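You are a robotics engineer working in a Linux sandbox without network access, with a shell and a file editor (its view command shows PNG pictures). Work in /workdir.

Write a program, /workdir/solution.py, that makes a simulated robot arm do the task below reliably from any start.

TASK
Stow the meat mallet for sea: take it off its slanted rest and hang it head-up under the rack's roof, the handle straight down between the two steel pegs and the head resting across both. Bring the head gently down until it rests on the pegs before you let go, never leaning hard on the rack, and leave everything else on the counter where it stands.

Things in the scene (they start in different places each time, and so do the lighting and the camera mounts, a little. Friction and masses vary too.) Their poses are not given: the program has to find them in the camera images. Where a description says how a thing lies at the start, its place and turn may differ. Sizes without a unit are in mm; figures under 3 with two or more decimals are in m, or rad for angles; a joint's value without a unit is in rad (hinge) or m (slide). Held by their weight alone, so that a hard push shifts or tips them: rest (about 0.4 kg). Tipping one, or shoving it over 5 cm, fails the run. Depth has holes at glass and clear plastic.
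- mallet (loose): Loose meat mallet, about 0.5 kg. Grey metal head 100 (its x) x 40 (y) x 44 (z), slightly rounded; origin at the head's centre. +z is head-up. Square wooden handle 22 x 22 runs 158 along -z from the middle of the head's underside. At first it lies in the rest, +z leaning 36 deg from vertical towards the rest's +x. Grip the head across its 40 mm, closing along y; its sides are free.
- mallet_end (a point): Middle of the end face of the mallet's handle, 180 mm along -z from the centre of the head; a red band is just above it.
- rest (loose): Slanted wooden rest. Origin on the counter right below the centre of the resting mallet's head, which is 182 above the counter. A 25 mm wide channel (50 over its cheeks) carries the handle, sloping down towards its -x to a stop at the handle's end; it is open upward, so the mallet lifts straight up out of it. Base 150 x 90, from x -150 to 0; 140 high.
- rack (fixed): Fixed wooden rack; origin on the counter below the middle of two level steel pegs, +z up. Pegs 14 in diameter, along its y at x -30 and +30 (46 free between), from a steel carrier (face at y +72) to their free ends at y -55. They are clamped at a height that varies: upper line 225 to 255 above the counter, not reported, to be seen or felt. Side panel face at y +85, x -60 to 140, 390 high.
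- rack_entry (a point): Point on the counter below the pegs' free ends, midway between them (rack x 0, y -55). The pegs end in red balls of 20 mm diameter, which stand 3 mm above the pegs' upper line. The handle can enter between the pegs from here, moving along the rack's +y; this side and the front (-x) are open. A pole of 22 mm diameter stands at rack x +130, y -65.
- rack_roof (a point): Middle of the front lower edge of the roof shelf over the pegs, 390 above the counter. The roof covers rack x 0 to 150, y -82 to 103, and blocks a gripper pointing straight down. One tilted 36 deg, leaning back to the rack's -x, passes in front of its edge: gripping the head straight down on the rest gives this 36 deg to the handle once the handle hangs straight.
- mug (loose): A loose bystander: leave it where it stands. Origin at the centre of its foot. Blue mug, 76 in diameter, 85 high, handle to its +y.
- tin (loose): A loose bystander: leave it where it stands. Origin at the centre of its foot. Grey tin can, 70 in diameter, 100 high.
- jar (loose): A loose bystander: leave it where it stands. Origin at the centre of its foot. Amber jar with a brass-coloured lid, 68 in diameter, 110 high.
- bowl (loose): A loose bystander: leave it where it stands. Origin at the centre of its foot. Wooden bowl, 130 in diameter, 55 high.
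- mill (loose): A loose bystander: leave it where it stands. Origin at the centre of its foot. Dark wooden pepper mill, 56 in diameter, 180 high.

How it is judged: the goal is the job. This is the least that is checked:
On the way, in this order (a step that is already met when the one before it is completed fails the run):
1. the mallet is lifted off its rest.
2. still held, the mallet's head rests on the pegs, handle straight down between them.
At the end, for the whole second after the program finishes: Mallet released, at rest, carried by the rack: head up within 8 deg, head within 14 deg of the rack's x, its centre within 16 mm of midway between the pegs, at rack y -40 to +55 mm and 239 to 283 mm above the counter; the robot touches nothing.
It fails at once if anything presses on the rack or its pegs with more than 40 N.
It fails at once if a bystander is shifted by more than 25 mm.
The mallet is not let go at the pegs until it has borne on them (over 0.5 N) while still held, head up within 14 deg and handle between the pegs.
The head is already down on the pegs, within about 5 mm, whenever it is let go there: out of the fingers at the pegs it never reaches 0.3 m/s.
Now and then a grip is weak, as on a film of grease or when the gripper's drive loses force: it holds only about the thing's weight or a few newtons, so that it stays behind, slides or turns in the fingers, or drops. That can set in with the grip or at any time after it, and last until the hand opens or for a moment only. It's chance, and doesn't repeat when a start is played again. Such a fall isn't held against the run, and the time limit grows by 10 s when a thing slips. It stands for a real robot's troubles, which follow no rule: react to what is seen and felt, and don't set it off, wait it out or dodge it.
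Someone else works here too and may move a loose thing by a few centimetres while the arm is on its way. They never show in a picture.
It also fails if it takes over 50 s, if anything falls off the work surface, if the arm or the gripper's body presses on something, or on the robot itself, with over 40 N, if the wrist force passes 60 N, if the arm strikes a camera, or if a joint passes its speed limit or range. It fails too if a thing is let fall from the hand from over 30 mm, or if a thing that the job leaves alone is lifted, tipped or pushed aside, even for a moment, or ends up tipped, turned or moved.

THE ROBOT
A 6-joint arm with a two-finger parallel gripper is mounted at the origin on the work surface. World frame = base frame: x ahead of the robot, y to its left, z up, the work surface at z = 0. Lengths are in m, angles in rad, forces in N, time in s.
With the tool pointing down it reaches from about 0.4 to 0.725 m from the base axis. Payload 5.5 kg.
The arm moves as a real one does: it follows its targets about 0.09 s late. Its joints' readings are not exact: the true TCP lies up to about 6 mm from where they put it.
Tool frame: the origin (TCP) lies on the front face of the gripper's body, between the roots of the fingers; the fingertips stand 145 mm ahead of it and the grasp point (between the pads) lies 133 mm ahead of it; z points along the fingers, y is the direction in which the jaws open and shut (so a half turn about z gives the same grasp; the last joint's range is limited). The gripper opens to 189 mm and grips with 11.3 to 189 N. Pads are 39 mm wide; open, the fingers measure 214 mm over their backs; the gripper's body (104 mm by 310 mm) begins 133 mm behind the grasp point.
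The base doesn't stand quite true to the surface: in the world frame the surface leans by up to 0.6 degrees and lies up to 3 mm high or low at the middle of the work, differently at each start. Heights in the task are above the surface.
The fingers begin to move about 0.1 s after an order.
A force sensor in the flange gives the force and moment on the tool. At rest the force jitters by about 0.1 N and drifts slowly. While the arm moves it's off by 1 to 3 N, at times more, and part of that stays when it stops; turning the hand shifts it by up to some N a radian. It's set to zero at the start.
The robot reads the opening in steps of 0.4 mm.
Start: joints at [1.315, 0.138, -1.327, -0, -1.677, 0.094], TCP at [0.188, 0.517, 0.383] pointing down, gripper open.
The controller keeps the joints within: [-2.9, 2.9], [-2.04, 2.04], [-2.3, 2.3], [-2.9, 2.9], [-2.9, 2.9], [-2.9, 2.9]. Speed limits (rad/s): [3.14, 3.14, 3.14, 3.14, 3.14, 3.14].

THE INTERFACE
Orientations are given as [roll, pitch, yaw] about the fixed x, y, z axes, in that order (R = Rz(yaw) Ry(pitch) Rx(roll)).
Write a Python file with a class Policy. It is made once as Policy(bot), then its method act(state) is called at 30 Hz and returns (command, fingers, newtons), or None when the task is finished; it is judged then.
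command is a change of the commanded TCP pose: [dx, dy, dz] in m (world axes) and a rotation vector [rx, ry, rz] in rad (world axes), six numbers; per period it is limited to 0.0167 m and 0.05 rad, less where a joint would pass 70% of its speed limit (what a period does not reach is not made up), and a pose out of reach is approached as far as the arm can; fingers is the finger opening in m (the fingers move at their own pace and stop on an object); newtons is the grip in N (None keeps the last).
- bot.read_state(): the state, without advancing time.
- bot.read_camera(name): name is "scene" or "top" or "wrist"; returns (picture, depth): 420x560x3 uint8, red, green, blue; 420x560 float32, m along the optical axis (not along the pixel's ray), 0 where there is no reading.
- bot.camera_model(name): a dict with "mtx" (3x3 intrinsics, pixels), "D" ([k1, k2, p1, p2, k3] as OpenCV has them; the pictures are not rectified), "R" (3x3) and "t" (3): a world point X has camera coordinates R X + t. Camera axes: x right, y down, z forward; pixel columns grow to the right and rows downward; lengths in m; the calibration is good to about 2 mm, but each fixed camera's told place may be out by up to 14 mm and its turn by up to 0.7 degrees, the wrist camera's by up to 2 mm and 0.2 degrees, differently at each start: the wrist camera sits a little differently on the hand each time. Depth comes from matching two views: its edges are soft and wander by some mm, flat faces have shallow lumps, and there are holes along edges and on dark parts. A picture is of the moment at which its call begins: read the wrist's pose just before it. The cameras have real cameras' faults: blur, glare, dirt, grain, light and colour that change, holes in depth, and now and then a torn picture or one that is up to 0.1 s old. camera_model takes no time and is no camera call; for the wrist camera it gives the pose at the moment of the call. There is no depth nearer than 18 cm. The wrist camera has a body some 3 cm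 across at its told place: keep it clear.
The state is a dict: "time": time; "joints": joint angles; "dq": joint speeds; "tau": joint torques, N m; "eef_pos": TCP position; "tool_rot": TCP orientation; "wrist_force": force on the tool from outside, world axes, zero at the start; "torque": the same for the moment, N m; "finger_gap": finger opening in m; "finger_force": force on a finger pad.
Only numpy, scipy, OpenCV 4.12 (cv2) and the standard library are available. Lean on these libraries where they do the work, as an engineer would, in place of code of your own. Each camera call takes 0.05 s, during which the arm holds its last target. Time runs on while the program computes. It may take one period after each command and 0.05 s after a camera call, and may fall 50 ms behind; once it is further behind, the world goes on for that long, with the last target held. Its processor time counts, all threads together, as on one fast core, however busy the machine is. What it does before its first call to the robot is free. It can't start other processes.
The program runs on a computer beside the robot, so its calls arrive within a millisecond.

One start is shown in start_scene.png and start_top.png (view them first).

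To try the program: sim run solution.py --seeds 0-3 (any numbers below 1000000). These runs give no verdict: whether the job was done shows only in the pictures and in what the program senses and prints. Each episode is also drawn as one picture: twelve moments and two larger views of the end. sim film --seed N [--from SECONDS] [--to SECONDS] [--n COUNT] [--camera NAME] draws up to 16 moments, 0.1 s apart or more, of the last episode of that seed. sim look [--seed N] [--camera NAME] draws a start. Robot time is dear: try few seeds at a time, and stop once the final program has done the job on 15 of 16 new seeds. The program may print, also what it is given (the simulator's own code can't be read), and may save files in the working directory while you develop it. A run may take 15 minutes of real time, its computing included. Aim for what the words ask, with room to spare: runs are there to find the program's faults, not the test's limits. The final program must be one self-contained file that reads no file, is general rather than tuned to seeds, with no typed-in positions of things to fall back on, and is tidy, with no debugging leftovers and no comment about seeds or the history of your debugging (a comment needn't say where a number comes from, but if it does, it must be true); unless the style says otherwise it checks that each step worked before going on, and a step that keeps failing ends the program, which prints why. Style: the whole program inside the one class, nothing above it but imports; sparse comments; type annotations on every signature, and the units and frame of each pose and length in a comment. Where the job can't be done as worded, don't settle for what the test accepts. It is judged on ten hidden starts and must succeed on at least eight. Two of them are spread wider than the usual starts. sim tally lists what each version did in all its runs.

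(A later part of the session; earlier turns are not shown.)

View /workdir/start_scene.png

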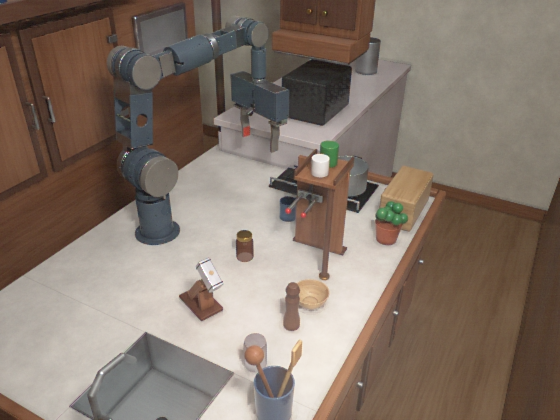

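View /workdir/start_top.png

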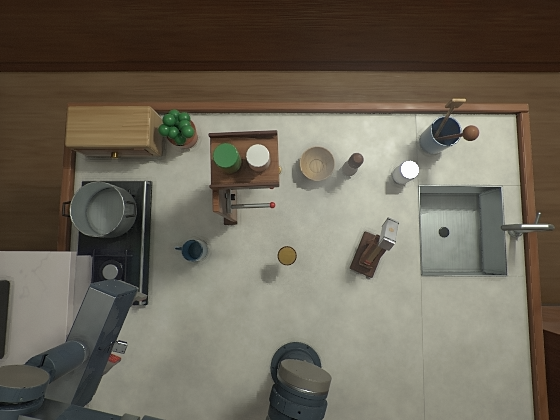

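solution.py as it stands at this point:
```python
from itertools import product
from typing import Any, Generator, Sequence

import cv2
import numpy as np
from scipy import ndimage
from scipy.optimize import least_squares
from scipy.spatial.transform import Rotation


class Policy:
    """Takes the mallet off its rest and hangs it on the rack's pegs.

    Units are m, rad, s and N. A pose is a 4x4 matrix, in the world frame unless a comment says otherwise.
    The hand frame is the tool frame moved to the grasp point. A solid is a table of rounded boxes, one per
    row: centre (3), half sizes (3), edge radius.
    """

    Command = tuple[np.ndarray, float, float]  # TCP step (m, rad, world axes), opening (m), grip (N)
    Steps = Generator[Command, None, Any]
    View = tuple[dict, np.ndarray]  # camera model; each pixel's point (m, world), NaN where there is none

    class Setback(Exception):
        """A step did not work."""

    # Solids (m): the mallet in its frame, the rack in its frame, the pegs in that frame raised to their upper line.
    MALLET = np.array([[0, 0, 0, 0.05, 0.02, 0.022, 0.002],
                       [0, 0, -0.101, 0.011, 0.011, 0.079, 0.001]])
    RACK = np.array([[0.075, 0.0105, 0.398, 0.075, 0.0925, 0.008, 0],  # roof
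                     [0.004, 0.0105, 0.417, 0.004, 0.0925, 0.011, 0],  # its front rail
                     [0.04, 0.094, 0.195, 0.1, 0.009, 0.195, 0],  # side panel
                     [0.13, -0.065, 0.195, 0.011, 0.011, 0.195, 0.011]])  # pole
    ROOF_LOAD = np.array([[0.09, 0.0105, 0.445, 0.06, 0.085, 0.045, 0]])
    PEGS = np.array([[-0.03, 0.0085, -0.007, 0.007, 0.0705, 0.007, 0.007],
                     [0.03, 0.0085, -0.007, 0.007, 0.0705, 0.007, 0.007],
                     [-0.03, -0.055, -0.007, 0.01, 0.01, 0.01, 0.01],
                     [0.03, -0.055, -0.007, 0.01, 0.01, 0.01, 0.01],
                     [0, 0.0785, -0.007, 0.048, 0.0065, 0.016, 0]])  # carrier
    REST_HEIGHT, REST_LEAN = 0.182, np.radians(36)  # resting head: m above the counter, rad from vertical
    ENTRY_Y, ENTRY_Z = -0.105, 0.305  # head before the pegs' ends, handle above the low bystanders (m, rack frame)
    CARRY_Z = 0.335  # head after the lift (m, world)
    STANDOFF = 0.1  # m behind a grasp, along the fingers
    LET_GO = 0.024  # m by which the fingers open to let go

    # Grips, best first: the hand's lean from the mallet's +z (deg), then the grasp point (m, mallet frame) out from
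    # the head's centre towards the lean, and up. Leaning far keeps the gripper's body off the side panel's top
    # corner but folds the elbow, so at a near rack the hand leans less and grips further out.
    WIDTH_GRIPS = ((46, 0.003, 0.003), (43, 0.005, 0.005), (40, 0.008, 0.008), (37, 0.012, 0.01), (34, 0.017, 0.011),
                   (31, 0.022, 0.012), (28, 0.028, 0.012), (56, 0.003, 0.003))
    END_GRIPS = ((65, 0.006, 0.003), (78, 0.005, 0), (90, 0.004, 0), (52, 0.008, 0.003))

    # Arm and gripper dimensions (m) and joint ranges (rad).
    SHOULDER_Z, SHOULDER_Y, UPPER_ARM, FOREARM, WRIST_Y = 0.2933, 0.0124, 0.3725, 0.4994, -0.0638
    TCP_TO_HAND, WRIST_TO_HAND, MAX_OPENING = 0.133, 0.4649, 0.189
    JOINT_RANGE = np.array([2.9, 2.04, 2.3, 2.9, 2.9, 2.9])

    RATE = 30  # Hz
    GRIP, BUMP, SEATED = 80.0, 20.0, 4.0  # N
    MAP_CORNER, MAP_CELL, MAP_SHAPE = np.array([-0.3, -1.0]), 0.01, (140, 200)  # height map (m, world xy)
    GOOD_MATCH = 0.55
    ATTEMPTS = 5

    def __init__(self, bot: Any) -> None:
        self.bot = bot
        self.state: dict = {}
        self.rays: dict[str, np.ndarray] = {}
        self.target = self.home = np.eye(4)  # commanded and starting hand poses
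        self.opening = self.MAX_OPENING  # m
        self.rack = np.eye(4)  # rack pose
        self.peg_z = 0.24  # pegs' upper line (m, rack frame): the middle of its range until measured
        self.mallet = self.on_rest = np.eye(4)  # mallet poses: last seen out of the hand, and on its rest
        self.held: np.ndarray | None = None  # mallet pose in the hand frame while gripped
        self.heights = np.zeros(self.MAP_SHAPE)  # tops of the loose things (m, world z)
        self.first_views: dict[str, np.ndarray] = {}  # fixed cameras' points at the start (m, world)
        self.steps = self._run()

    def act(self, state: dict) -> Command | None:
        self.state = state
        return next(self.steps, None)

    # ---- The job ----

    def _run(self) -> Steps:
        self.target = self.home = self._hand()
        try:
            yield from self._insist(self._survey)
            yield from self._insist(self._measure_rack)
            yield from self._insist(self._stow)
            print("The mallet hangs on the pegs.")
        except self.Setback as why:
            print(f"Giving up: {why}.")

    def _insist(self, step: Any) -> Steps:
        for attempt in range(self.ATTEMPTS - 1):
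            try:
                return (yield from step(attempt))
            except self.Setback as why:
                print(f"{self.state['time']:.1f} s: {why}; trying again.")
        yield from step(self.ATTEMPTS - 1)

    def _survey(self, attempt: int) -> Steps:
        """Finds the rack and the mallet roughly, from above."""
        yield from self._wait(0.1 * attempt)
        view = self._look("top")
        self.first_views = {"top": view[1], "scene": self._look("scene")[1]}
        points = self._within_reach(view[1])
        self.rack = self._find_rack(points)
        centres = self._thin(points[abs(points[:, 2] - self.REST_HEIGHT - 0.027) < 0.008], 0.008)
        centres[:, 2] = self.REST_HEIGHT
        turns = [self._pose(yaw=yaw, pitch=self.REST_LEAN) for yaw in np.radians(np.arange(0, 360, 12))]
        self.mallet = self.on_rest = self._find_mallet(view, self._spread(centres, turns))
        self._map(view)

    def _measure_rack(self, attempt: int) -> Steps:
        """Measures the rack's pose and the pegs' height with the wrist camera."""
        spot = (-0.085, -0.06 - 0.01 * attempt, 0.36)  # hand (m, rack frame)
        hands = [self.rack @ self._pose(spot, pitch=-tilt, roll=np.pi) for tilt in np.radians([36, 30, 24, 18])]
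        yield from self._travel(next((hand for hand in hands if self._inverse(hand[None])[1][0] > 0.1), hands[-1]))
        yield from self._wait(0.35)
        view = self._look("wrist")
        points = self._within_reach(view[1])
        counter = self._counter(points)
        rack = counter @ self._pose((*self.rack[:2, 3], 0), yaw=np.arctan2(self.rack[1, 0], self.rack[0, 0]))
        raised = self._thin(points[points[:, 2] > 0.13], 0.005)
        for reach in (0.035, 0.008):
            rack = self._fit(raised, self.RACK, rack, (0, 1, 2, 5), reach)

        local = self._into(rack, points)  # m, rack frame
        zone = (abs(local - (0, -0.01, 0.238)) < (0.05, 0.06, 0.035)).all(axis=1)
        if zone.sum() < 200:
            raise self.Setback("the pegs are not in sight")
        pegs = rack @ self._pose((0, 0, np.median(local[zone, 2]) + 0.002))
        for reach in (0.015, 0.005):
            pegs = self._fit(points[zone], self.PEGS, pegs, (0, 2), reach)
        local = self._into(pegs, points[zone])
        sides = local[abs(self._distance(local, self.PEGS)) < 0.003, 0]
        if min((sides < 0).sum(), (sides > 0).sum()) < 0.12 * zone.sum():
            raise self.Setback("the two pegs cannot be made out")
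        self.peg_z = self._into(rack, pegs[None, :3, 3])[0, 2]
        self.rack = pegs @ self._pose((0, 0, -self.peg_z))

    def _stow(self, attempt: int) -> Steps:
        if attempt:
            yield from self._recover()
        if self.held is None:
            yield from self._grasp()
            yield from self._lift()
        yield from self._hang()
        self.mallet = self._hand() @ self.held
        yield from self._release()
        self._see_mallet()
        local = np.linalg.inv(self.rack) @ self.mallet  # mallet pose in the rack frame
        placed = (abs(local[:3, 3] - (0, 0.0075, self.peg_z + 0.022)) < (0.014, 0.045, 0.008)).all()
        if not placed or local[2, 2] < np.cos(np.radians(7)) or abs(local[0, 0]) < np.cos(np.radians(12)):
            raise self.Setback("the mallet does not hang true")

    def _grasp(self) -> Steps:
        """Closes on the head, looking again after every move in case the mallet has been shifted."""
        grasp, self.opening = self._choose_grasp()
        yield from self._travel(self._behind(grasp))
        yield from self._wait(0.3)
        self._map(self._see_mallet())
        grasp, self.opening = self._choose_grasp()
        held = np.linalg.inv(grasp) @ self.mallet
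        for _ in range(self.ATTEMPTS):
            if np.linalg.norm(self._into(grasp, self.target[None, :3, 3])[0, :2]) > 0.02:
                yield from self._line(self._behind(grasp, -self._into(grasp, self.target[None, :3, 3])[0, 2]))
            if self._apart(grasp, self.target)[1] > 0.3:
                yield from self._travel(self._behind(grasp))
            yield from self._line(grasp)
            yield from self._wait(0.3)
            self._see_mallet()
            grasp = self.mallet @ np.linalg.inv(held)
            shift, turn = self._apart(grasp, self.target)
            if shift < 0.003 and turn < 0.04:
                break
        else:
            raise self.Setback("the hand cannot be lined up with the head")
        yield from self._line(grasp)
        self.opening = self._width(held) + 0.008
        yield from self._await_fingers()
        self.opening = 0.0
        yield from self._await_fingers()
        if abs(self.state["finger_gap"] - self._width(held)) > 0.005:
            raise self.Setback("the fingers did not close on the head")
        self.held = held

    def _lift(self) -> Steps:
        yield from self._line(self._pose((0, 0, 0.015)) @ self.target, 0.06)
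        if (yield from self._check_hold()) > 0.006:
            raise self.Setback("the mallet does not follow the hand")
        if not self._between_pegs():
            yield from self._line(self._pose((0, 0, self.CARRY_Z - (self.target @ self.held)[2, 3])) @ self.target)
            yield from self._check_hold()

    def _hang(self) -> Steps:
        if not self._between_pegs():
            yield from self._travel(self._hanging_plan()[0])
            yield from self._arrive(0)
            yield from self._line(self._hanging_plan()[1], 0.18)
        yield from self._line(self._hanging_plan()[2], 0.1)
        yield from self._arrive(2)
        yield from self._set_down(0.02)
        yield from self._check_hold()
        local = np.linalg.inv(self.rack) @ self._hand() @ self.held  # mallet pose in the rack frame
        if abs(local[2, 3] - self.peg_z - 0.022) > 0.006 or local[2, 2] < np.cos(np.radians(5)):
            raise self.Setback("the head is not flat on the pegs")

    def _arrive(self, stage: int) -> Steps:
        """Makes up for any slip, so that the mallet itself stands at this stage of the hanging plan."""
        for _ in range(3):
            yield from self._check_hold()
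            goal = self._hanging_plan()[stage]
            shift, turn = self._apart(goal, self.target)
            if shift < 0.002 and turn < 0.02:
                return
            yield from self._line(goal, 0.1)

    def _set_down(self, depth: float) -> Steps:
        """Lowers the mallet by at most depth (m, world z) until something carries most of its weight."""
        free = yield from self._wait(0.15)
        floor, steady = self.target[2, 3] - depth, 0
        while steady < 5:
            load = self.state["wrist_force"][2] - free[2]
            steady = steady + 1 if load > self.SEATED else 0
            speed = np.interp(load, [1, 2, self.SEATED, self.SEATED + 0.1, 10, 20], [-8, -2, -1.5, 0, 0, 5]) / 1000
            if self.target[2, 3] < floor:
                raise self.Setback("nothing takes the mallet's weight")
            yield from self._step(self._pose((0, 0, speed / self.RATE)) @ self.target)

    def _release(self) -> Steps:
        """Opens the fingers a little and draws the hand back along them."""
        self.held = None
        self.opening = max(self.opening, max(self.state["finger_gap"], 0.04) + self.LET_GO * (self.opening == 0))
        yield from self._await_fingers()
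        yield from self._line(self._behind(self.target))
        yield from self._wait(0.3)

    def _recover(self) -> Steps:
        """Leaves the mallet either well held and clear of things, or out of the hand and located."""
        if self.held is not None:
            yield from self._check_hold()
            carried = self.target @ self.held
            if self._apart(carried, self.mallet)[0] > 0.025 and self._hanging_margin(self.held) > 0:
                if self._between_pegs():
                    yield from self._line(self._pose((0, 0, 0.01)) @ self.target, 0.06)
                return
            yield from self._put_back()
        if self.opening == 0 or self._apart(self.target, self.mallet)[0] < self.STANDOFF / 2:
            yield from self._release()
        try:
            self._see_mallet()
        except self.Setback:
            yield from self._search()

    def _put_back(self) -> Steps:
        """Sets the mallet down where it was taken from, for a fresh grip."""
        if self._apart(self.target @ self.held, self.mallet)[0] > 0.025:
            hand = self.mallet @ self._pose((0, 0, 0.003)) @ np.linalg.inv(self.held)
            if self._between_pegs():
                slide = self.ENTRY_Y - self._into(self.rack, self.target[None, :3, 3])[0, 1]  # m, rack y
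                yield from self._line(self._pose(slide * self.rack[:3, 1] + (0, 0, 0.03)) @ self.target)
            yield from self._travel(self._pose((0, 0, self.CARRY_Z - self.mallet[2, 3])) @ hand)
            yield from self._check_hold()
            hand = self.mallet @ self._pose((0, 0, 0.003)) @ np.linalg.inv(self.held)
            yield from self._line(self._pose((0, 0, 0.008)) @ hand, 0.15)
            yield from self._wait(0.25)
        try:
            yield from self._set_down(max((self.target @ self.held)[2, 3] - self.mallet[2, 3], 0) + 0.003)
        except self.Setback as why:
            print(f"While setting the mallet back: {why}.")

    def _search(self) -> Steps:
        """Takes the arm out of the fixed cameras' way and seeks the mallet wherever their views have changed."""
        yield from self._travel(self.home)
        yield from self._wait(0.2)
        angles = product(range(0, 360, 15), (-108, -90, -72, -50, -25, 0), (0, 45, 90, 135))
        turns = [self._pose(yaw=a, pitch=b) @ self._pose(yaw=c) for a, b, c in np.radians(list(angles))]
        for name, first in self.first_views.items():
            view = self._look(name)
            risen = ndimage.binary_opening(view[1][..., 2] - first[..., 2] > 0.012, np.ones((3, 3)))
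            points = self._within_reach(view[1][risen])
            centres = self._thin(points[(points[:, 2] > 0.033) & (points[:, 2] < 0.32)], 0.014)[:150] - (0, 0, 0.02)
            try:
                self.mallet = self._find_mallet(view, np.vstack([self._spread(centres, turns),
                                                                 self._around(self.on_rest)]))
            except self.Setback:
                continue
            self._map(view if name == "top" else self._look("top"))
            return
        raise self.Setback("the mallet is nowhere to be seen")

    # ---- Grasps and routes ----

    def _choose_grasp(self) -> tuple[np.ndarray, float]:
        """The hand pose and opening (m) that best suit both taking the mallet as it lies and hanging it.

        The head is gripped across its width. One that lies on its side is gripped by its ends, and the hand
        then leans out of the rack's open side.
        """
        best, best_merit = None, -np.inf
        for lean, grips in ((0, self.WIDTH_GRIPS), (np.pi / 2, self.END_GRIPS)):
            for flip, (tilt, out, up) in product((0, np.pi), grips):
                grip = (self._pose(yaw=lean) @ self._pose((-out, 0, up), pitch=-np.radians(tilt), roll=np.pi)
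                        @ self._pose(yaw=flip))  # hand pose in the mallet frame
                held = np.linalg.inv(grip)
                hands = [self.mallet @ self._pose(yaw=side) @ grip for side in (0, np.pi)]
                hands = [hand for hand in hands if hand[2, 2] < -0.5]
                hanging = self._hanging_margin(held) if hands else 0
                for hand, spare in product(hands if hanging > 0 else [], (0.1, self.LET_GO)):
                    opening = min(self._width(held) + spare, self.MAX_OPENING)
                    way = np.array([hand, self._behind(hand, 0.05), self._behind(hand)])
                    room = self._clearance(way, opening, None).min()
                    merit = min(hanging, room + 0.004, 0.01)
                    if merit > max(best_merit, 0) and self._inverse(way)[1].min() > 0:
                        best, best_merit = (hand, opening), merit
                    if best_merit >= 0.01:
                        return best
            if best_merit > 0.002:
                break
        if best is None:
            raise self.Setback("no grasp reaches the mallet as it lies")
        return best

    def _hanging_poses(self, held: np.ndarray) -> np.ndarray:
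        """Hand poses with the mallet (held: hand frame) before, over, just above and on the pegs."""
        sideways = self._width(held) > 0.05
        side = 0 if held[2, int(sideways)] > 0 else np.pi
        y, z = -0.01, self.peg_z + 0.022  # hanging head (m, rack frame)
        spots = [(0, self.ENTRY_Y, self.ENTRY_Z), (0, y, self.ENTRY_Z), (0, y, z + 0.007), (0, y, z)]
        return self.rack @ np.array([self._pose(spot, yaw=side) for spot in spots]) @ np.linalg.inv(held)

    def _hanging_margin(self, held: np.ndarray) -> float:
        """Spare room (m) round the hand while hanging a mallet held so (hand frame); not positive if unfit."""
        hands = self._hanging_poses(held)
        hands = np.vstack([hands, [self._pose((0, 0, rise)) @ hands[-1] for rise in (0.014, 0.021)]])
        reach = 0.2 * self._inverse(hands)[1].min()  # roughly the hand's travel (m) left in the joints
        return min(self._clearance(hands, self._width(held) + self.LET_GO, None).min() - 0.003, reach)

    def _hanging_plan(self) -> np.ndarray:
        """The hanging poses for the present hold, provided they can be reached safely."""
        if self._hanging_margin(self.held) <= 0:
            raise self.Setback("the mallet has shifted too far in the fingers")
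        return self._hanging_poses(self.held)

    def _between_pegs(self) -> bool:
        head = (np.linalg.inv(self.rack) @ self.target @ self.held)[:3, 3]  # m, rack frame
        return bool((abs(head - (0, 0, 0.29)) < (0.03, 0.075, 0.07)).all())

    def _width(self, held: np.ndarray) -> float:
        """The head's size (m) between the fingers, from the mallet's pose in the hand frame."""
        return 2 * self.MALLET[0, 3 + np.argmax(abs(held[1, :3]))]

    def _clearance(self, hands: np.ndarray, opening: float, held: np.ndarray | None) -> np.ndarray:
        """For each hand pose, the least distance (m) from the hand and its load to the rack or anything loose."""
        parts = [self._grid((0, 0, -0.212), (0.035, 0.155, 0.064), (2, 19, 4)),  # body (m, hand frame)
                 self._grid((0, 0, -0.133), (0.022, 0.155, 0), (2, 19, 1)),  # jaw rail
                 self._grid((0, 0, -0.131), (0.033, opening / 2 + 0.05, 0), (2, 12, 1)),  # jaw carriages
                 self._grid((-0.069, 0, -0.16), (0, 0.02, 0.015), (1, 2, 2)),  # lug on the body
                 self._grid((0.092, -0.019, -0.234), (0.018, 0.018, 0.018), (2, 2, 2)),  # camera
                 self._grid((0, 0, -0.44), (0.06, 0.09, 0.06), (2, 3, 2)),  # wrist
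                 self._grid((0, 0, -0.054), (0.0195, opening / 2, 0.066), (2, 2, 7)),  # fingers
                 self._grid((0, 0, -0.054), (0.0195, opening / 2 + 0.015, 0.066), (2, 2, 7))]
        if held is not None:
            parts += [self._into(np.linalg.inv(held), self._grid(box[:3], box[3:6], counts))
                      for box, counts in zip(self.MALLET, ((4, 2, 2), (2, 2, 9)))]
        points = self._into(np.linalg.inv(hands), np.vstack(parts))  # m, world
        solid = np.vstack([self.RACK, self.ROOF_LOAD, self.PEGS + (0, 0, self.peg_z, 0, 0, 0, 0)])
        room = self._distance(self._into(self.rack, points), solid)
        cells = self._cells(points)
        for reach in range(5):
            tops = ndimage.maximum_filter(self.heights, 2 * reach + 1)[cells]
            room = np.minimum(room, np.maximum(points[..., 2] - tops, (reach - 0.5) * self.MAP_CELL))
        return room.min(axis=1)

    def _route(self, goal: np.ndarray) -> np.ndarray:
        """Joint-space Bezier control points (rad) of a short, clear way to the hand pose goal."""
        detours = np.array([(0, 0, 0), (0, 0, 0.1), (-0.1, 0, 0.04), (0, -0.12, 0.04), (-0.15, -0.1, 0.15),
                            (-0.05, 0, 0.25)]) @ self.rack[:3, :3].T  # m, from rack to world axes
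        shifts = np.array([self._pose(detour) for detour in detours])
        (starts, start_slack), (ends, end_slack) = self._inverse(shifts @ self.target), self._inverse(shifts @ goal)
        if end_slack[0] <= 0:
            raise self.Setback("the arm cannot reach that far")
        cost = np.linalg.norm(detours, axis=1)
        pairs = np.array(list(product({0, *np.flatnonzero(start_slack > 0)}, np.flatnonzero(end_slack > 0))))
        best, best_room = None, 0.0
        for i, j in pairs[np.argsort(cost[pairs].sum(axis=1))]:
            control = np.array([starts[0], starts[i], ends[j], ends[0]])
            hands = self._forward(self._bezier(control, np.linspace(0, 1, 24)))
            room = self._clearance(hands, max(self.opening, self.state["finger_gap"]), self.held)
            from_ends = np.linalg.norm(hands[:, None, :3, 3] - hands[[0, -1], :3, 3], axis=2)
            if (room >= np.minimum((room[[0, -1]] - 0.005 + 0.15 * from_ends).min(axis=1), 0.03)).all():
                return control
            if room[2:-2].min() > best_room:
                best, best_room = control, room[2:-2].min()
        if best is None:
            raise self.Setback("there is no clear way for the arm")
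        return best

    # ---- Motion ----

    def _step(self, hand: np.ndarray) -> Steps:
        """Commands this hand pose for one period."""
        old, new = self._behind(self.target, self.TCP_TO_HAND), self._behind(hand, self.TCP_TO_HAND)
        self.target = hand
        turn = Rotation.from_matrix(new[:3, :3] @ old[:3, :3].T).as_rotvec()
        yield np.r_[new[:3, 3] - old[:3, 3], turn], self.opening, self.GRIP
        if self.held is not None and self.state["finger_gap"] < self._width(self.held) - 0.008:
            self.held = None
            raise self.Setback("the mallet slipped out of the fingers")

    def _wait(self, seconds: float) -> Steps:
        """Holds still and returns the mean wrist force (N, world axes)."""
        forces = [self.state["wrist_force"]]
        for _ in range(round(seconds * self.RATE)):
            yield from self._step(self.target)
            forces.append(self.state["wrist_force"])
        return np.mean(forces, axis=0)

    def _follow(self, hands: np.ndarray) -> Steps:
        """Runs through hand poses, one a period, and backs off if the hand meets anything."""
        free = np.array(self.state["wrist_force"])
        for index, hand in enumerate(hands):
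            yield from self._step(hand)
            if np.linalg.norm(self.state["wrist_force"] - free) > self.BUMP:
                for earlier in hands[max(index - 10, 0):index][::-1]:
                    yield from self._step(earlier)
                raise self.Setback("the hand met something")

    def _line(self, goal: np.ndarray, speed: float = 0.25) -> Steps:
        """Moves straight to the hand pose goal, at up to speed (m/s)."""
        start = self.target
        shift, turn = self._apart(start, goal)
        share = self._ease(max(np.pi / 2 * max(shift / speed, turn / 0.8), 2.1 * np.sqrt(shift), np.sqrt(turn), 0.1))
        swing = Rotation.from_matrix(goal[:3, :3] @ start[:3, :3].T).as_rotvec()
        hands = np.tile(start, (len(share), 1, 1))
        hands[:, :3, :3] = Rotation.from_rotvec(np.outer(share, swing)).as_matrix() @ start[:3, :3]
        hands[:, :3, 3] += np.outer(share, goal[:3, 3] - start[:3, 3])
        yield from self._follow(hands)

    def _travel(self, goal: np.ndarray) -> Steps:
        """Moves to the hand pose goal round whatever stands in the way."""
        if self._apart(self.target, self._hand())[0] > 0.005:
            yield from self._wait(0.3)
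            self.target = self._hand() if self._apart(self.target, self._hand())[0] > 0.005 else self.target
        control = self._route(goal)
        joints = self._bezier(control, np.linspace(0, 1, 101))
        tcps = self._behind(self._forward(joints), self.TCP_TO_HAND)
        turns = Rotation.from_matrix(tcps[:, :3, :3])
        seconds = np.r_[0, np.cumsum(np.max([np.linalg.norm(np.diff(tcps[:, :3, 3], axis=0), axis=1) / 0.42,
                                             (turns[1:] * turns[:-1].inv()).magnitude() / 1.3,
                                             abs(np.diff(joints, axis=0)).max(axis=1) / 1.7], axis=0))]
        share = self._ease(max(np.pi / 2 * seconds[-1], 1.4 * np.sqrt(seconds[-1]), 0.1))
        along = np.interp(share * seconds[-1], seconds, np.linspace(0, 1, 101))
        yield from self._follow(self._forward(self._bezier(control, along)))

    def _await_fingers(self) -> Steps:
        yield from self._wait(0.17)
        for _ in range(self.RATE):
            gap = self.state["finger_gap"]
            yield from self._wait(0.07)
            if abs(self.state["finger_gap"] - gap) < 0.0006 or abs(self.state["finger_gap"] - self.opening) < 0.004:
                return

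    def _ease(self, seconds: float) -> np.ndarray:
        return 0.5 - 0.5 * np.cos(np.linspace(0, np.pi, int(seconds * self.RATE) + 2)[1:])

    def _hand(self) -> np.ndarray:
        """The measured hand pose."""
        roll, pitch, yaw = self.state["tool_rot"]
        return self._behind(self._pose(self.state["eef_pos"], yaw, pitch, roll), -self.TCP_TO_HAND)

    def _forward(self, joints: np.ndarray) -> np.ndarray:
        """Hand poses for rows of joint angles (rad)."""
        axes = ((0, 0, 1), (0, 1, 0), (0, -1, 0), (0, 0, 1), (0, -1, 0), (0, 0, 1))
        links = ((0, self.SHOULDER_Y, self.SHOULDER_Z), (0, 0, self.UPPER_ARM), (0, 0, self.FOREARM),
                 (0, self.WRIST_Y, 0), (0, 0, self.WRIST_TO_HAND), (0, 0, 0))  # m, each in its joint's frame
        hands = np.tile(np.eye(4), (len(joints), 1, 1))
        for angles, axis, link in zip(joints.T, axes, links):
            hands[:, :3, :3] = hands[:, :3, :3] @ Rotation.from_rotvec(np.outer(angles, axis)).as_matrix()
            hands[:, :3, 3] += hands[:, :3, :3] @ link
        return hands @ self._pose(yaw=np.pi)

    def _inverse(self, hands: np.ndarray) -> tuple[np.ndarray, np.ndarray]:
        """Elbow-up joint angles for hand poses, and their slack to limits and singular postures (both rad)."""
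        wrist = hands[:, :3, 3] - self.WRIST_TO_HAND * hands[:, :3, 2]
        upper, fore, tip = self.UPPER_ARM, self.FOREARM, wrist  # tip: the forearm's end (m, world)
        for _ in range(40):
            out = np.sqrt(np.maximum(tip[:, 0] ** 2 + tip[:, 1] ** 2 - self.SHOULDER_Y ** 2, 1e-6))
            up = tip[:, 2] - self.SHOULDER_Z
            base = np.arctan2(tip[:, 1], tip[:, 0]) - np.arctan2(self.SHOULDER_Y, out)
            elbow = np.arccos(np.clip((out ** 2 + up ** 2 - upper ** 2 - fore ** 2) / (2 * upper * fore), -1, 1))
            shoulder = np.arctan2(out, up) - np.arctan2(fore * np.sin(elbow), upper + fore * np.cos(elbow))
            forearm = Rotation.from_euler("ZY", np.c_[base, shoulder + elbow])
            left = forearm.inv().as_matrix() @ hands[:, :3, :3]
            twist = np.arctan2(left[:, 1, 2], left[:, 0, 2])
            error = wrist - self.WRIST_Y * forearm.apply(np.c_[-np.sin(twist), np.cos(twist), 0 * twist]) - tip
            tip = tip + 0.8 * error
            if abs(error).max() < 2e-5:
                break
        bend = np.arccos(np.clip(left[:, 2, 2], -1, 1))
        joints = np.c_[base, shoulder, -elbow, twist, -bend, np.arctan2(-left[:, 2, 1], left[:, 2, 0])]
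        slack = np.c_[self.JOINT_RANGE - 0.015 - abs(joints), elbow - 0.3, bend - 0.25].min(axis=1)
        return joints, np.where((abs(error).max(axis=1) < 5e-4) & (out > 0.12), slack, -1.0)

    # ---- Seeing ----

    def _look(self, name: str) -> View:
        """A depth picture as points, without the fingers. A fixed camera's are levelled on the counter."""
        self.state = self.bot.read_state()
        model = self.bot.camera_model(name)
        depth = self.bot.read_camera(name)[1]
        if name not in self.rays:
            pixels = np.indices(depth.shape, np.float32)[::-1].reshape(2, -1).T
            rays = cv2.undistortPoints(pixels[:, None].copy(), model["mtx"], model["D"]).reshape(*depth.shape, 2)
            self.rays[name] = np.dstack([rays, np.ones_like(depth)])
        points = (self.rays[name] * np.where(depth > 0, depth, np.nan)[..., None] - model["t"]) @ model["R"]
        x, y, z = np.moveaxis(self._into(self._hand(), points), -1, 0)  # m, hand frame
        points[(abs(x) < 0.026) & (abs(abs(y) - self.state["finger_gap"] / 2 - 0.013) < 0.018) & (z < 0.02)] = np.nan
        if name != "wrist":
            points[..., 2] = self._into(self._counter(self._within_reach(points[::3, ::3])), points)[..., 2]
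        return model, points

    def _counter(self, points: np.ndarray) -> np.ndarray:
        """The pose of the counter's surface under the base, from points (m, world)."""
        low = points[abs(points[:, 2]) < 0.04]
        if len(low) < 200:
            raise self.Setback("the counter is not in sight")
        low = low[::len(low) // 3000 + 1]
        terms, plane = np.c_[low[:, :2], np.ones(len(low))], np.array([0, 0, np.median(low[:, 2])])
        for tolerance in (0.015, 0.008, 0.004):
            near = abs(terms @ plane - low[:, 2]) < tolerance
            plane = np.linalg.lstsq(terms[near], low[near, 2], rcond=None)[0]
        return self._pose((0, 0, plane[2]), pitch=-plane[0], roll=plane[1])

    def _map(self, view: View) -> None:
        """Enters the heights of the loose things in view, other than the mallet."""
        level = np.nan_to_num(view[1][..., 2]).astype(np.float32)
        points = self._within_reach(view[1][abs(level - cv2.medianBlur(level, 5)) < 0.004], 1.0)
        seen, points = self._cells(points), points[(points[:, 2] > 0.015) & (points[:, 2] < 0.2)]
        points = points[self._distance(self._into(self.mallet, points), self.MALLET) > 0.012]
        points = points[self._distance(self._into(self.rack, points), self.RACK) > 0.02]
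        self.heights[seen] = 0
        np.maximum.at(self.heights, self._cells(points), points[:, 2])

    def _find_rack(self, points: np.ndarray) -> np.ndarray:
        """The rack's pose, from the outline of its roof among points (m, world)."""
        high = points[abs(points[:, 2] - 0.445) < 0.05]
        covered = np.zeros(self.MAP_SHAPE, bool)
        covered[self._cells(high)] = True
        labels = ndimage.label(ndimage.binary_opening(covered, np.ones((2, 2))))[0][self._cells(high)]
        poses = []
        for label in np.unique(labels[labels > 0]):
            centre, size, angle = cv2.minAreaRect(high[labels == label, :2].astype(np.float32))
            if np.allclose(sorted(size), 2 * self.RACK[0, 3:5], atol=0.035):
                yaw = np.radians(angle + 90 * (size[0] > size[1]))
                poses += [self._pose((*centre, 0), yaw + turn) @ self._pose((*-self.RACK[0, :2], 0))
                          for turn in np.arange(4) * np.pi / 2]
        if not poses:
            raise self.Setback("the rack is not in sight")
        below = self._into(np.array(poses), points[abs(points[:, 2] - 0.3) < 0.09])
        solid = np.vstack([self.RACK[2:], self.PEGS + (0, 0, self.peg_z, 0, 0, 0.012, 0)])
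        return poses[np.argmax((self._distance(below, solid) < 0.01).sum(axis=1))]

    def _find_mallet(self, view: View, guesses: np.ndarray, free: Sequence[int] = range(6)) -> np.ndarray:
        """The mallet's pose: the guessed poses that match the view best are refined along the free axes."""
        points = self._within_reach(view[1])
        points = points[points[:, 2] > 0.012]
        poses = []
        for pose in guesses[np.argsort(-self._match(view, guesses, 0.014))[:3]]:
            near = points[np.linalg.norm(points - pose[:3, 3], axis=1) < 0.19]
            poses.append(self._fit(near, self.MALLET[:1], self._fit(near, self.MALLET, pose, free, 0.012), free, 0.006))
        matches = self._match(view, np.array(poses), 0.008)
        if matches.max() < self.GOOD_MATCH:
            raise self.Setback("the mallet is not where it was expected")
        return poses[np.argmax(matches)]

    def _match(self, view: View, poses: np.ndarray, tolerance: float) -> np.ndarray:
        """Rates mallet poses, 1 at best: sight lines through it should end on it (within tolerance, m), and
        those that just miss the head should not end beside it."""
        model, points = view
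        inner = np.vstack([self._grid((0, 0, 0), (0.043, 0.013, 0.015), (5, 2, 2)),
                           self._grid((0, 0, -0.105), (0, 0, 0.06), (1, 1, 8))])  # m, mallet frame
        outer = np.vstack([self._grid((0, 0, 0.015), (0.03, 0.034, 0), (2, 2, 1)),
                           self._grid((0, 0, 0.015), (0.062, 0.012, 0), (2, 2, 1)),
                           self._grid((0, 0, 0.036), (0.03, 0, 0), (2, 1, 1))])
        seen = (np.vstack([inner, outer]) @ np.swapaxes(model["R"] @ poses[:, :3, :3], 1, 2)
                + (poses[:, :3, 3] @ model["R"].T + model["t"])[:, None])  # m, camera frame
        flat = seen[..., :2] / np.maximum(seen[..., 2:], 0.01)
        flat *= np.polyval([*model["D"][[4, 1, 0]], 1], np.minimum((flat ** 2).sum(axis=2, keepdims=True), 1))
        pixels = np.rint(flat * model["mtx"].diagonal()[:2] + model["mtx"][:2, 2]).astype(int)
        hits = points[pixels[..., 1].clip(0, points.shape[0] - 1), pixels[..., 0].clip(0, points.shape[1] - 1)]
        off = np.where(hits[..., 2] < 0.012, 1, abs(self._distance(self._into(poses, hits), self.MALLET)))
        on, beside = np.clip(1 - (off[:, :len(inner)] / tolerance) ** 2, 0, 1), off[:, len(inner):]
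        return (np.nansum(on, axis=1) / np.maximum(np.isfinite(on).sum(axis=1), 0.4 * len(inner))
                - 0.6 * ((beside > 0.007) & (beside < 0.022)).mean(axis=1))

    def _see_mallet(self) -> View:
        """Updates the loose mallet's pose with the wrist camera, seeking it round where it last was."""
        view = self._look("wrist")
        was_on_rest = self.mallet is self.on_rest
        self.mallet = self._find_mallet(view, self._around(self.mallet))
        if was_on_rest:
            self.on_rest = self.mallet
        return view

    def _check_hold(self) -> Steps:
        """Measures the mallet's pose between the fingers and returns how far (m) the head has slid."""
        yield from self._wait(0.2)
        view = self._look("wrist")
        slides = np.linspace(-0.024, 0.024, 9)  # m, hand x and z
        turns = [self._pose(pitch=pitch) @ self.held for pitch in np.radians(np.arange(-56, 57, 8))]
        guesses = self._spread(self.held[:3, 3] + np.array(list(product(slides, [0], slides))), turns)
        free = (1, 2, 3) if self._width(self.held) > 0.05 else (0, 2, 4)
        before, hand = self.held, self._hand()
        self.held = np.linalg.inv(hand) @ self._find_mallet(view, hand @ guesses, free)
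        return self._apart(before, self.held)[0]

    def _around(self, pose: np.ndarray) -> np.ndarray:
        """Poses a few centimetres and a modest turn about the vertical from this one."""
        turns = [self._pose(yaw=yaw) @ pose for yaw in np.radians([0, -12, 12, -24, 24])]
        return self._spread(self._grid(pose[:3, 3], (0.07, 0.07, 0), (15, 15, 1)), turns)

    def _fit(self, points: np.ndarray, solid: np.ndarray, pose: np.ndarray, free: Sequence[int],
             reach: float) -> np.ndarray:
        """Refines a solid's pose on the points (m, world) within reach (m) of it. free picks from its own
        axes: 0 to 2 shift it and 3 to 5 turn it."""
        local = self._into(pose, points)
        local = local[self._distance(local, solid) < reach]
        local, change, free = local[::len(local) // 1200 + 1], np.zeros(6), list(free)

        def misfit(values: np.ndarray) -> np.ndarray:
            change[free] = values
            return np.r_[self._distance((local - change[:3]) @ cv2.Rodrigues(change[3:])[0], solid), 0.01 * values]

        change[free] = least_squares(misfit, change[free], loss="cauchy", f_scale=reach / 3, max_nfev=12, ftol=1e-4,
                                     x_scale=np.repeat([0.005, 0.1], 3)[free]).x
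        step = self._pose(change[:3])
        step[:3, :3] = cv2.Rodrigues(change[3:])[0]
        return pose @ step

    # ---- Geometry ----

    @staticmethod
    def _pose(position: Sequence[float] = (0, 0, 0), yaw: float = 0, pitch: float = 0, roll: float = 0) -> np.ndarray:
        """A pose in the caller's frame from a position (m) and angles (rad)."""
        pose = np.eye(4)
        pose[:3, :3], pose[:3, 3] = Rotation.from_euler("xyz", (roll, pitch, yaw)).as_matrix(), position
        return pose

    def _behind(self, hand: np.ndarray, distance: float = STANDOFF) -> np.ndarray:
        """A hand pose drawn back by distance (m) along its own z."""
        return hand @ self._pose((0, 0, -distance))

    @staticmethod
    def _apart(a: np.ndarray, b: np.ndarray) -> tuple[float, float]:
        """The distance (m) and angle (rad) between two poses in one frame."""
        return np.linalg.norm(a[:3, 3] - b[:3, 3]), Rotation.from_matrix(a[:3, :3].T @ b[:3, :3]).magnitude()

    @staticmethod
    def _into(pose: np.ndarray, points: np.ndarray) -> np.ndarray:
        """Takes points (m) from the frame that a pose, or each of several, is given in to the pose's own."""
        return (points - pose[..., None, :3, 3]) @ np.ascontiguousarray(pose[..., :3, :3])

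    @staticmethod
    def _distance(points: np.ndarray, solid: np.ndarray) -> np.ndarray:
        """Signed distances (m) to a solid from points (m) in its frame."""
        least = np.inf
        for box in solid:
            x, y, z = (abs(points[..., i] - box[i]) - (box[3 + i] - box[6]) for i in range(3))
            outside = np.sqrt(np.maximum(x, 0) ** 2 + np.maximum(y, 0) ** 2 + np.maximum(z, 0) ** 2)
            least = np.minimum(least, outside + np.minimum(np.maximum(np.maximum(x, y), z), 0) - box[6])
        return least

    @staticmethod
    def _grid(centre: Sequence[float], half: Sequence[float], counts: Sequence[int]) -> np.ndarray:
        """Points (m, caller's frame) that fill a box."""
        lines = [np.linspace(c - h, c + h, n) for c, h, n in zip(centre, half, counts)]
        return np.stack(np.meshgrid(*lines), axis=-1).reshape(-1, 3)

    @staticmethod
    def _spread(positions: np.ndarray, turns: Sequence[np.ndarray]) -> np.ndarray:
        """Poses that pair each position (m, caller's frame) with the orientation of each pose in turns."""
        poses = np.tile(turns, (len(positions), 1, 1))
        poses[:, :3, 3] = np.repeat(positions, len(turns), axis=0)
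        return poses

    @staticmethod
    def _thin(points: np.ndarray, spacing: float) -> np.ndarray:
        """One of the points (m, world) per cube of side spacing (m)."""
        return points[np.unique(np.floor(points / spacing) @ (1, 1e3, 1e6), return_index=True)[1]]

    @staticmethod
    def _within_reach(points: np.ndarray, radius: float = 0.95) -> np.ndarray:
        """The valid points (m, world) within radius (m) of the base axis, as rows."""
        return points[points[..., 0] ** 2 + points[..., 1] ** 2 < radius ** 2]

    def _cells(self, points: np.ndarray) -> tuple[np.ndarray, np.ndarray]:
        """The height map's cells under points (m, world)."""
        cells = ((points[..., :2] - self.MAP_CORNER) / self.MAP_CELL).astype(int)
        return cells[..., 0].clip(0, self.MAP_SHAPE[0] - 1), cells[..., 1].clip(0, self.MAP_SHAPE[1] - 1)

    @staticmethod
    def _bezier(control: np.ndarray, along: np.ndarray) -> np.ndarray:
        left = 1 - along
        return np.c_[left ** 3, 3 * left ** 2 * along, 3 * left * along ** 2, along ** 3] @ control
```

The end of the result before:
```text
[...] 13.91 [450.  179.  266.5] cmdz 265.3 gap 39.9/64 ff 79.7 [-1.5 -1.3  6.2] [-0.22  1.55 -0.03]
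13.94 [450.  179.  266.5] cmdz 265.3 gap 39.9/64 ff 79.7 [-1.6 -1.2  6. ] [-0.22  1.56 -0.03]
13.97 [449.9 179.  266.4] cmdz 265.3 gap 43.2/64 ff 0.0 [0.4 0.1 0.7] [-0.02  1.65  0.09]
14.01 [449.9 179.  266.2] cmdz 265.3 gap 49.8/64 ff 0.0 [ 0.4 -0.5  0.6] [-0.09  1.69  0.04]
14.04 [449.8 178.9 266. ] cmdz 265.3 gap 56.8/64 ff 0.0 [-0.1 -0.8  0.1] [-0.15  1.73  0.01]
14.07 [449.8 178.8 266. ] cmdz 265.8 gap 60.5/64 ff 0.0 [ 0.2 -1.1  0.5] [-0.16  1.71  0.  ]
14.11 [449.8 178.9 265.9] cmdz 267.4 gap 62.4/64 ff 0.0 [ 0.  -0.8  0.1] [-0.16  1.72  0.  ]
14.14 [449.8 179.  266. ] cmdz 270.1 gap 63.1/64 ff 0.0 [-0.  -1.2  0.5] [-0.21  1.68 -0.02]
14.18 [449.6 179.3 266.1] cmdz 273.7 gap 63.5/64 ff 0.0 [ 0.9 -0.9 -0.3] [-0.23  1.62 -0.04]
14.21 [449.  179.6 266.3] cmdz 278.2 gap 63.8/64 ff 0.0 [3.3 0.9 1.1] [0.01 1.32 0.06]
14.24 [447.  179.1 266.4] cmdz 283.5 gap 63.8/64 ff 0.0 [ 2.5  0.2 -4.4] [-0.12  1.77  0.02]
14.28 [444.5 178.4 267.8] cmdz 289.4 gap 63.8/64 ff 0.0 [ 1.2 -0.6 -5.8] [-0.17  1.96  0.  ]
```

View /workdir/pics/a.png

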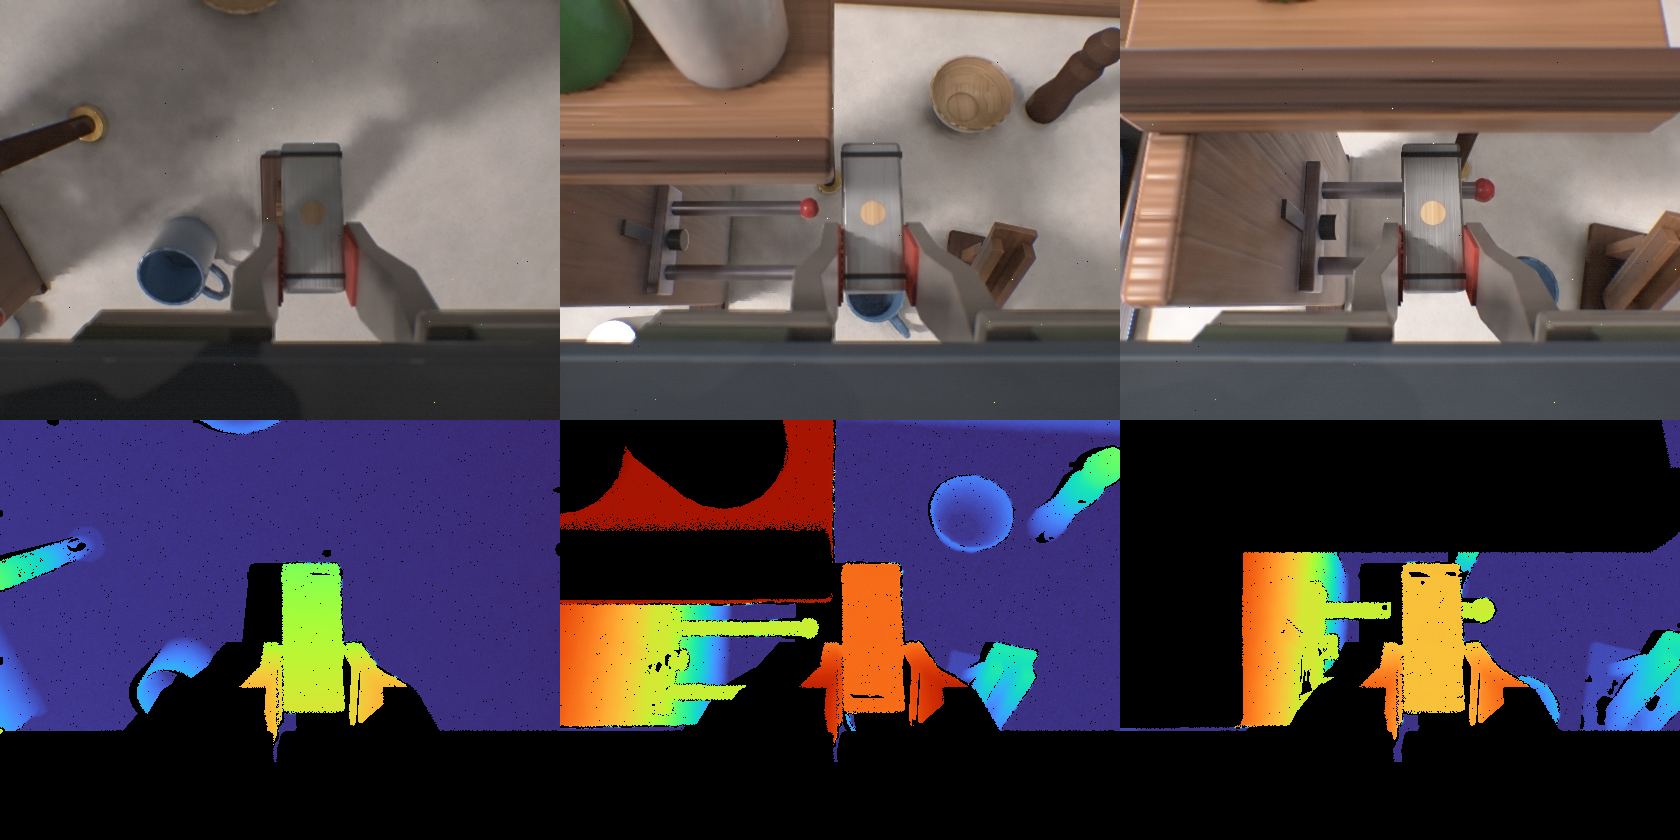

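```bash
cd /workdir; python3 - <<'E'
s=open('/workdir/solution.py').read()
s=s.replace("min(hanging, room + 0.004, 0.01)","min(hanging, room + 0.003, 0.006)").replace("best_merit >= 0.01:","best_merit >= 0.006:")
s=s.replace("((46, 0.003, 0.003), (43, 0.005, 0.005),","((43, 0.005, 0.005),").replace("(56, 0.003, 0.003))","(50, 0.003, 0.003), (58, 0.003, 0.003))")
s=s.replace("""            yield from self._step(self._pose((0, 0, speed / self.RATE)) @ self.target)
""","""            yield from self._step(self._pose((0, 0, speed / self.RATE)) @ self.target)
        # The servos would press ever harder towards a target left below the contact.
        yield from self._step(self._pose((0, 0, self._hand()[2, 3] - self.target[2, 3] - 0.0002)) @ self.target)
""").replace("while steady < 5","while steady < 3")
open('/workdir/solution.py','w').write(s)
E
cat solution.py hooks.py > dev.py; sim run dev.py --seeds 6-11
```

```text
seed 6: ran (16.8 s, 0.22 s of it while the program computed)
  peaks (forces smoothed over 0.04 s; joint_speed as a share of its limit): {'wrist_N': 8.44, 'joint_speed': 0.54}
  printed:
     0.05  mallet [ 522.3 -279.1  182.7] [-0.5 34.9  6.1] [87.4 87.4 87.5]
     2.44 rack [475.5 300.    5.6] [-0.6  0.6 -9.2] peg 248.5 coarse [482.4 300.1   0. ] [ 0.   0.  -9.2]
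     5.11  mallet [ 520.4 -269.2  186. ] [-0.3 36.9  8.5] [96.7 98.1 98.1]
     6.12  mallet [ 521.1 -270.1  186.2] [ 0.3 36.9  8.6] [99.5 99.5 99.5]
     7.64  grip [-5.1  0.   5.2] [180. -43.   0.] [99.4 99.4 99.4] ff 80 [ 1.7 -2.5 -5.7]
     8.76  grip [-5.2  0.   5.2] [180. -43.   0.] [99.1 99.1 99.1] ff 80 [ 1.4 -2.1 -5.2]
    11.18  grip [-5.1  0.   5.2] [180. -43.   0.] [99.1 99.1 99.1] ff 80 [ 1.6 -3.7 -2.8]
    12.69  grip [-5.1  0.   5.2] [180. -43.   0.] [99.6 99.6 99.6] ff 80 [ 1.2 -3.2 -3.3]
    13.94 down [ 0.4 -9.6  0.9] [ 0.  -0.1  0. ] F [-0.9 -0.8  7.4] max 7.4 margin 9.5 q3 -2.02
    14.14  grip [-5.1  0.   5.2] [180. -43.   0.] [99.7 99.7 99.7] ff 80 [ 0.5 -4.   4. ]
    15.39 HUNG [  0.5 -10.1   0.7] [-0.6  0.1  0.1] [97.1 98.6 98.3]
    The mallet hangs on the pegs.
    tag -0.0048
seed 7: ran (20.78 s, 0.18 s of it while the program computed)
  peaks (forces smoothed over 0.04 s; joint_speed as a share of its limit): {'wrist_N': 9.62, 'joint_speed': 0.41}
  printed:
     0.05  mallet [ 480.9 -213.7  180.5] [  4.4  36.7 -36.7] [85.9 86.7 85.9]
     2.36 rack [627.9 228.7   4.3] [-0.2  0.1 -3.5] peg 231.4 coarse [633.4 226.2   0. ] [ 0.   0.  -3.2]
     4.21  mallet [ 476.6 -205.4  182.3] [  0.2  36.5 -36.2] [86.9 93.2 86.9]
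     5.22  mallet [ 476.1 -206.9  182.4] [  0.8  36.7 -36. ] [99.1 99.6 99.1]
     6.74  grip [-13.7   0.   17. ] [180.  -43.1   0. ] [99.3 99.3 99.3] ff 12 [-1.4 -3.3 -1.3]
    6.7 s: the mallet does not follow the hand; trying again.
     6.99  grip [-14.    0.   17.2] [180. -43.   0.] [99.2 99.2 99.2] ff 12 [-1.5 -3.2 -1.3]
    While setting the mallet back: nothing takes the mallet's weight.
     8.78  mallet [ 477.1 -205.9  182. ] [  0.2  37.7 -36.7] [99.3 99.4 99.3]
     9.39  mallet [ 477.5 -205.7  182. ] [ -0.   37.9 -37.5] [85.9 85.8 91.6]
    10.41  mallet [ 477.2 -207.   182. ] [  0.4  37.8 -36.4] [99.6 99.6 99.6]
    11.93  grip [-5.1 -0.   5.4] [180. -43.   0.] [99.6 99.6 99.6] ff 80 [-1.  -2.3 -5.4]
    13.07  grip [-5.1 -0.   5.4] [180.  -43.1   0. ] [99.2 99.2 99.2] ff 80 [-1.3 -2.3 -5.4]
    14.82  grip [-5.  -0.   5.4] [180.  -43.1   0. ] [99.3 99.3 99.3] ff 80 [-1.4 -2.2 -4.3]
    16.64  grip [-5.  -0.   5.5] [180. -43.   0.] [99.2 99.2 99.2] ff 80 [-1.7 -1.6 -4.5]
    17.89 down [ 0.5 -9.8  1.1] [ 0.  -0.2  0. ] F [-1.2 -0.7  6.3] max 6.3 margin 9.7 q3 -2.04
    18.09  grip [-5.  -0.   5.4] [180.  -43.2   0. ] [99.5 99.5 99.5] ff 80 [-2.7 -2.2  2.3]
    19.34 HUNG [ 0.5 -9.8  0.7] [ 0.3  0.  -0.2] [99.1 99.2 99.2]
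    The mallet hangs on the pegs.
    tag 0.0248
seed 8: ran (16.17 s, 0.22 s of it while the program computed)
  peaks (forces smoothed over 0.04 s; joint_speed as a share of its limit): {'wrist_N': 8.11, 'joint_speed': 0.54}
  printed:
     0.05  mallet [516.4 -79.4 181.2] [ 4.1 36.4 33.5] [82.1 82.1 82. ]
     2.42 rack [476.5 259.1   0.5] [-0.8  0.4 -5.2] peg 230.1 coarse [488.  254.7   0. ] [ 0.   0.  -4.7]
     4.58  mallet [510.9 -66.8 182.7] [-0.2 36.5 33.8] [93.4 93.4 91.6]
     5.59  mallet [511.8 -67.8 182.7] [ 0.7 36.5 33.7] [99.5 99.5 99.5]
     7.11  grip [-5.1 -0.   5.2] [180.  -43.1  -0. ] [99.4 99.4 99.4] ff 80 [-1.2  2.1 -5.9]
     8.22  grip [-5.3 -0.   5.3] [180.  -43.1   0. ] [99.6 99.6 99.6] ff 80 [-1.4  1.5 -6.1]
    10.21  grip [-5.1 -0.   5.3] [180. -43.   0.] [99.6 99.6 99.6] ff 80 [-1.4  4.1 -8. ]
    12.03  grip [-5.1 -0.   5.2] [180.  -43.1   0. ] [99.5 99.5 99.5] ff 80 [-1.4  4.2 -7.7]
    13.31 down [ 0.6 -9.7  1.4] [ 0.1 -0.1  0. ] F [-1.  -0.5  7.4] max 7.4 margin 9.5 q3 -2.19
    13.51  grip [-5.2 -0.   5.2] [180.  -43.1   0. ] [99.3 99.3 99.3] ff 80 [-2.4  3.9 -0. ]
    14.76 HUNG [ 1.2 -9.7  1.1] [-0.   0.   0.1] [95.4 95.4 95.5]
    The mallet hangs on the pegs.
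    tag 0.0089
seed 9: ran (16.45 s, 0.13 s of it while the program computed)
  peaks (forces smoothed over 0.04 s; joint_speed as a share of its limit): {'wrist_N': 7.33, 'joint_speed': 0.33}
  printed:
     0.05  mallet [ 525.6 -369.5  181.6] [ -3.2  34.8 -21.5] [84.7 84.8 84.8]
     2.43 rack [599.1 170.6  -0.8] [-0.8  0.5  0.7] peg 224.6 coarse [621.1 185.    0. ] [ 0.   0.  -1.4]
     4.68  mallet [ 514.3 -373.8  183.7] [ -0.4  36.5 -19.3] [99.3 99.3 99.4]
     5.70  mallet [ 514.4 -373.9  184. ] [ -0.5  36.6 -19.2] [99.4 99.3 99.3]
     7.22  grip [-4.7  0.   4.8] [180.  -43.2   0. ] [99.1 99.1 99.1] ff 80 [-2.2 -1.8 -4.9]
     8.33  grip [-4.7  0.   4.7] [180.  -43.1   0. ] [99.5 99.5 99.5] ff 80 [-2.8 -1.4 -5. ]
    10.35  grip [-4.7  0.   4.8] [180.  -43.1   0. ] [99.5 99.5 99.5] ff 80 [-2.1 -2.  -4.5]
    12.27  grip [-4.7  0.   4.7] [180.  -43.2   0. ] [99.2 99.2 99.2] ff 80 [-2.  -1.4 -4. ]
    13.65 down [ 0.7 -9.8  0.8] [ 0.  -0.1  0. ] F [-1.3 -1.   6. ] max 6.0 margin 9.6 q3 -2.19
    13.85  grip [-4.7  0.   4.7] [180.  -43.2   0. ] [99.6 99.6 99.6] ff 80 [-3.2 -2.3  2.3]
    15.10 HUNG [  0.7 -11.3   0.5] [-0.1 -0.1  0.1] [93.2 97.9 93.3]
    The mallet hangs on the pegs.
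    tag 0.0347
seed 10: ran (16.35 s, 0.13 s of it while the program computed)
  peaks (forces smoothed over 0.04 s; joint_speed as a share of its limit): {'wrist_N': 8.47, 'joint_speed': 0.32}
  printed:
     0.05  mallet [ 497.8 -359.8  180.9] [ -0.4  35.5 -35.4] [91.6 91.6 91.4]
     2.37 rack [592.9 223.7   0.2] [-0.2  0.7  8.6] peg 232.9 coarse [602.3 226.9   0. ] [0.  0.  6.3]
     4.65  mallet [ 502.5 -357.7  181.1] [  0.3  37.1 -33. ] [95.8 95.6 95.7]
     5.67  mallet [ 502.4 -358.7  181.4] [  0.4  37.  -33.6] [99.5 99.5 99.5]
     7.18  grip [-5.  -0.   5.5] [180. -43.  -0.] [99.6 99.6 99.6] ff 80 [ 2.   1.  -5.9]
     8.33  grip [-5.  -0.   5.5] [180.  -43.1  -0. ] [99.3 99.3 99.3] ff 80 [ 1.5  1.  -5.6]
    10.45  grip [-5.  -0.   5.5] [180. -43.   0.] [99.6 99.6 99.6] ff 80 [ 1.5  0.5 -5.8]
    12.23  grip [-4.9 -0.   5.4] [180.  -43.1   0. ] [99.5 99.5 99.5] ff 80 [ 1.6  0.6 -5. ]
    13.55 down [ 0.6 -9.6  1.2] [ 0.  -0.1  0. ] F [-0.9  0.2  6.6] max 6.6 margin 9.8 q3 -2.15
    13.75  grip [-4.9 -0.   5.5] [180. -43.   0.] [99.6 99.6 99.6] ff 80 [0.6 1.8 1.5]
    15.00 HUNG [ 0.5 -8.6  0.5] [-0.   0.  -0.2] [99.1 99.2 98.7]
    The mallet hangs on the pegs.
    tag 0.0779
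seed 11: ran (17.05 s, 0.13 s of it while the program computed)
  peaks (forces smoothed over 0.04 s; joint_speed as a share of its limit): {'wrist_N': 7.16, 'joint_speed': 0.43}
  printed:
     0.05  mallet [ 482.9 -302.6  181.3] [ -1.6  35.5 -16.9] [89.7 89.4 89.3]
     2.37 rack [492.6 336.   -4.1] [-1.  -0.1 -2.1] peg 238.1 coarse [485.  337.6   0. ] [ 0.   0.  -1.8]
     5.02  mallet [ 492.  -296.2  180.1] [ -0.7  36.1 -17.4] [99.3 99.4 99.4]
     6.07  mallet [ 492.5 -296.5  180.2] [ -0.6  36.1 -17.2] [99.  99.2 99. ]
     7.58  grip [-5.1  0.   5.4] [180.  -43.1   0. ] [99.3 99.3 99.3] ff 80 [-1.7  1.4 -4.5]
     8.73  grip [-5.2  0.   5.3] [180.  -43.1   0. ] [99.4 99.4 99.4] ff 80 [-1.8  1.6 -5. ]
    11.28  grip [-5.1  0.   5.4] [180.  -43.1   0. ] [99.1 99.1 99.1] ff 80 [-2.2  0.6 -5.7]
    12.97  grip [-5.1 -0.   5.4] [180.  -43.1   0. ] [99.5 99.5 99.5] ff 80 [-2.5  1.4 -5.6]
    14.25 down [ 0.5 -9.7  1. ] [ 0.  -0.1  0. ] F [-1.2 -0.9  7.7] max 7.7 margin 9.6 q3 -2.06
    14.45  grip [-5.   0.   5.3] [180.  -43.1   0. ] [99.5 99.5 99.5] ff 80 [-3.7  0.4  2.7]
    15.70 HUNG [  0.5 -11.    1. ] [ 0.1 -0.2  0.1] [99.6 99.4 99.5]
    The mallet hangs on the pegs.
    tag 0.0404
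seed 6 drawn, picture: /workdir/pics/film_15_6.png
seed 7 drawn, picture: /workdir/pics/film_15_7.png
seed 8 drawn, picture: /workdir/pics/film_15_8.png
seed 9 drawn, picture: /workdir/pics/film_15_9.png
seed 10 drawn, picture: /workdir/pics/film_15_10.png
seed 11 drawn, picture: /workdir/pics/film_15_11.png
6 run
```

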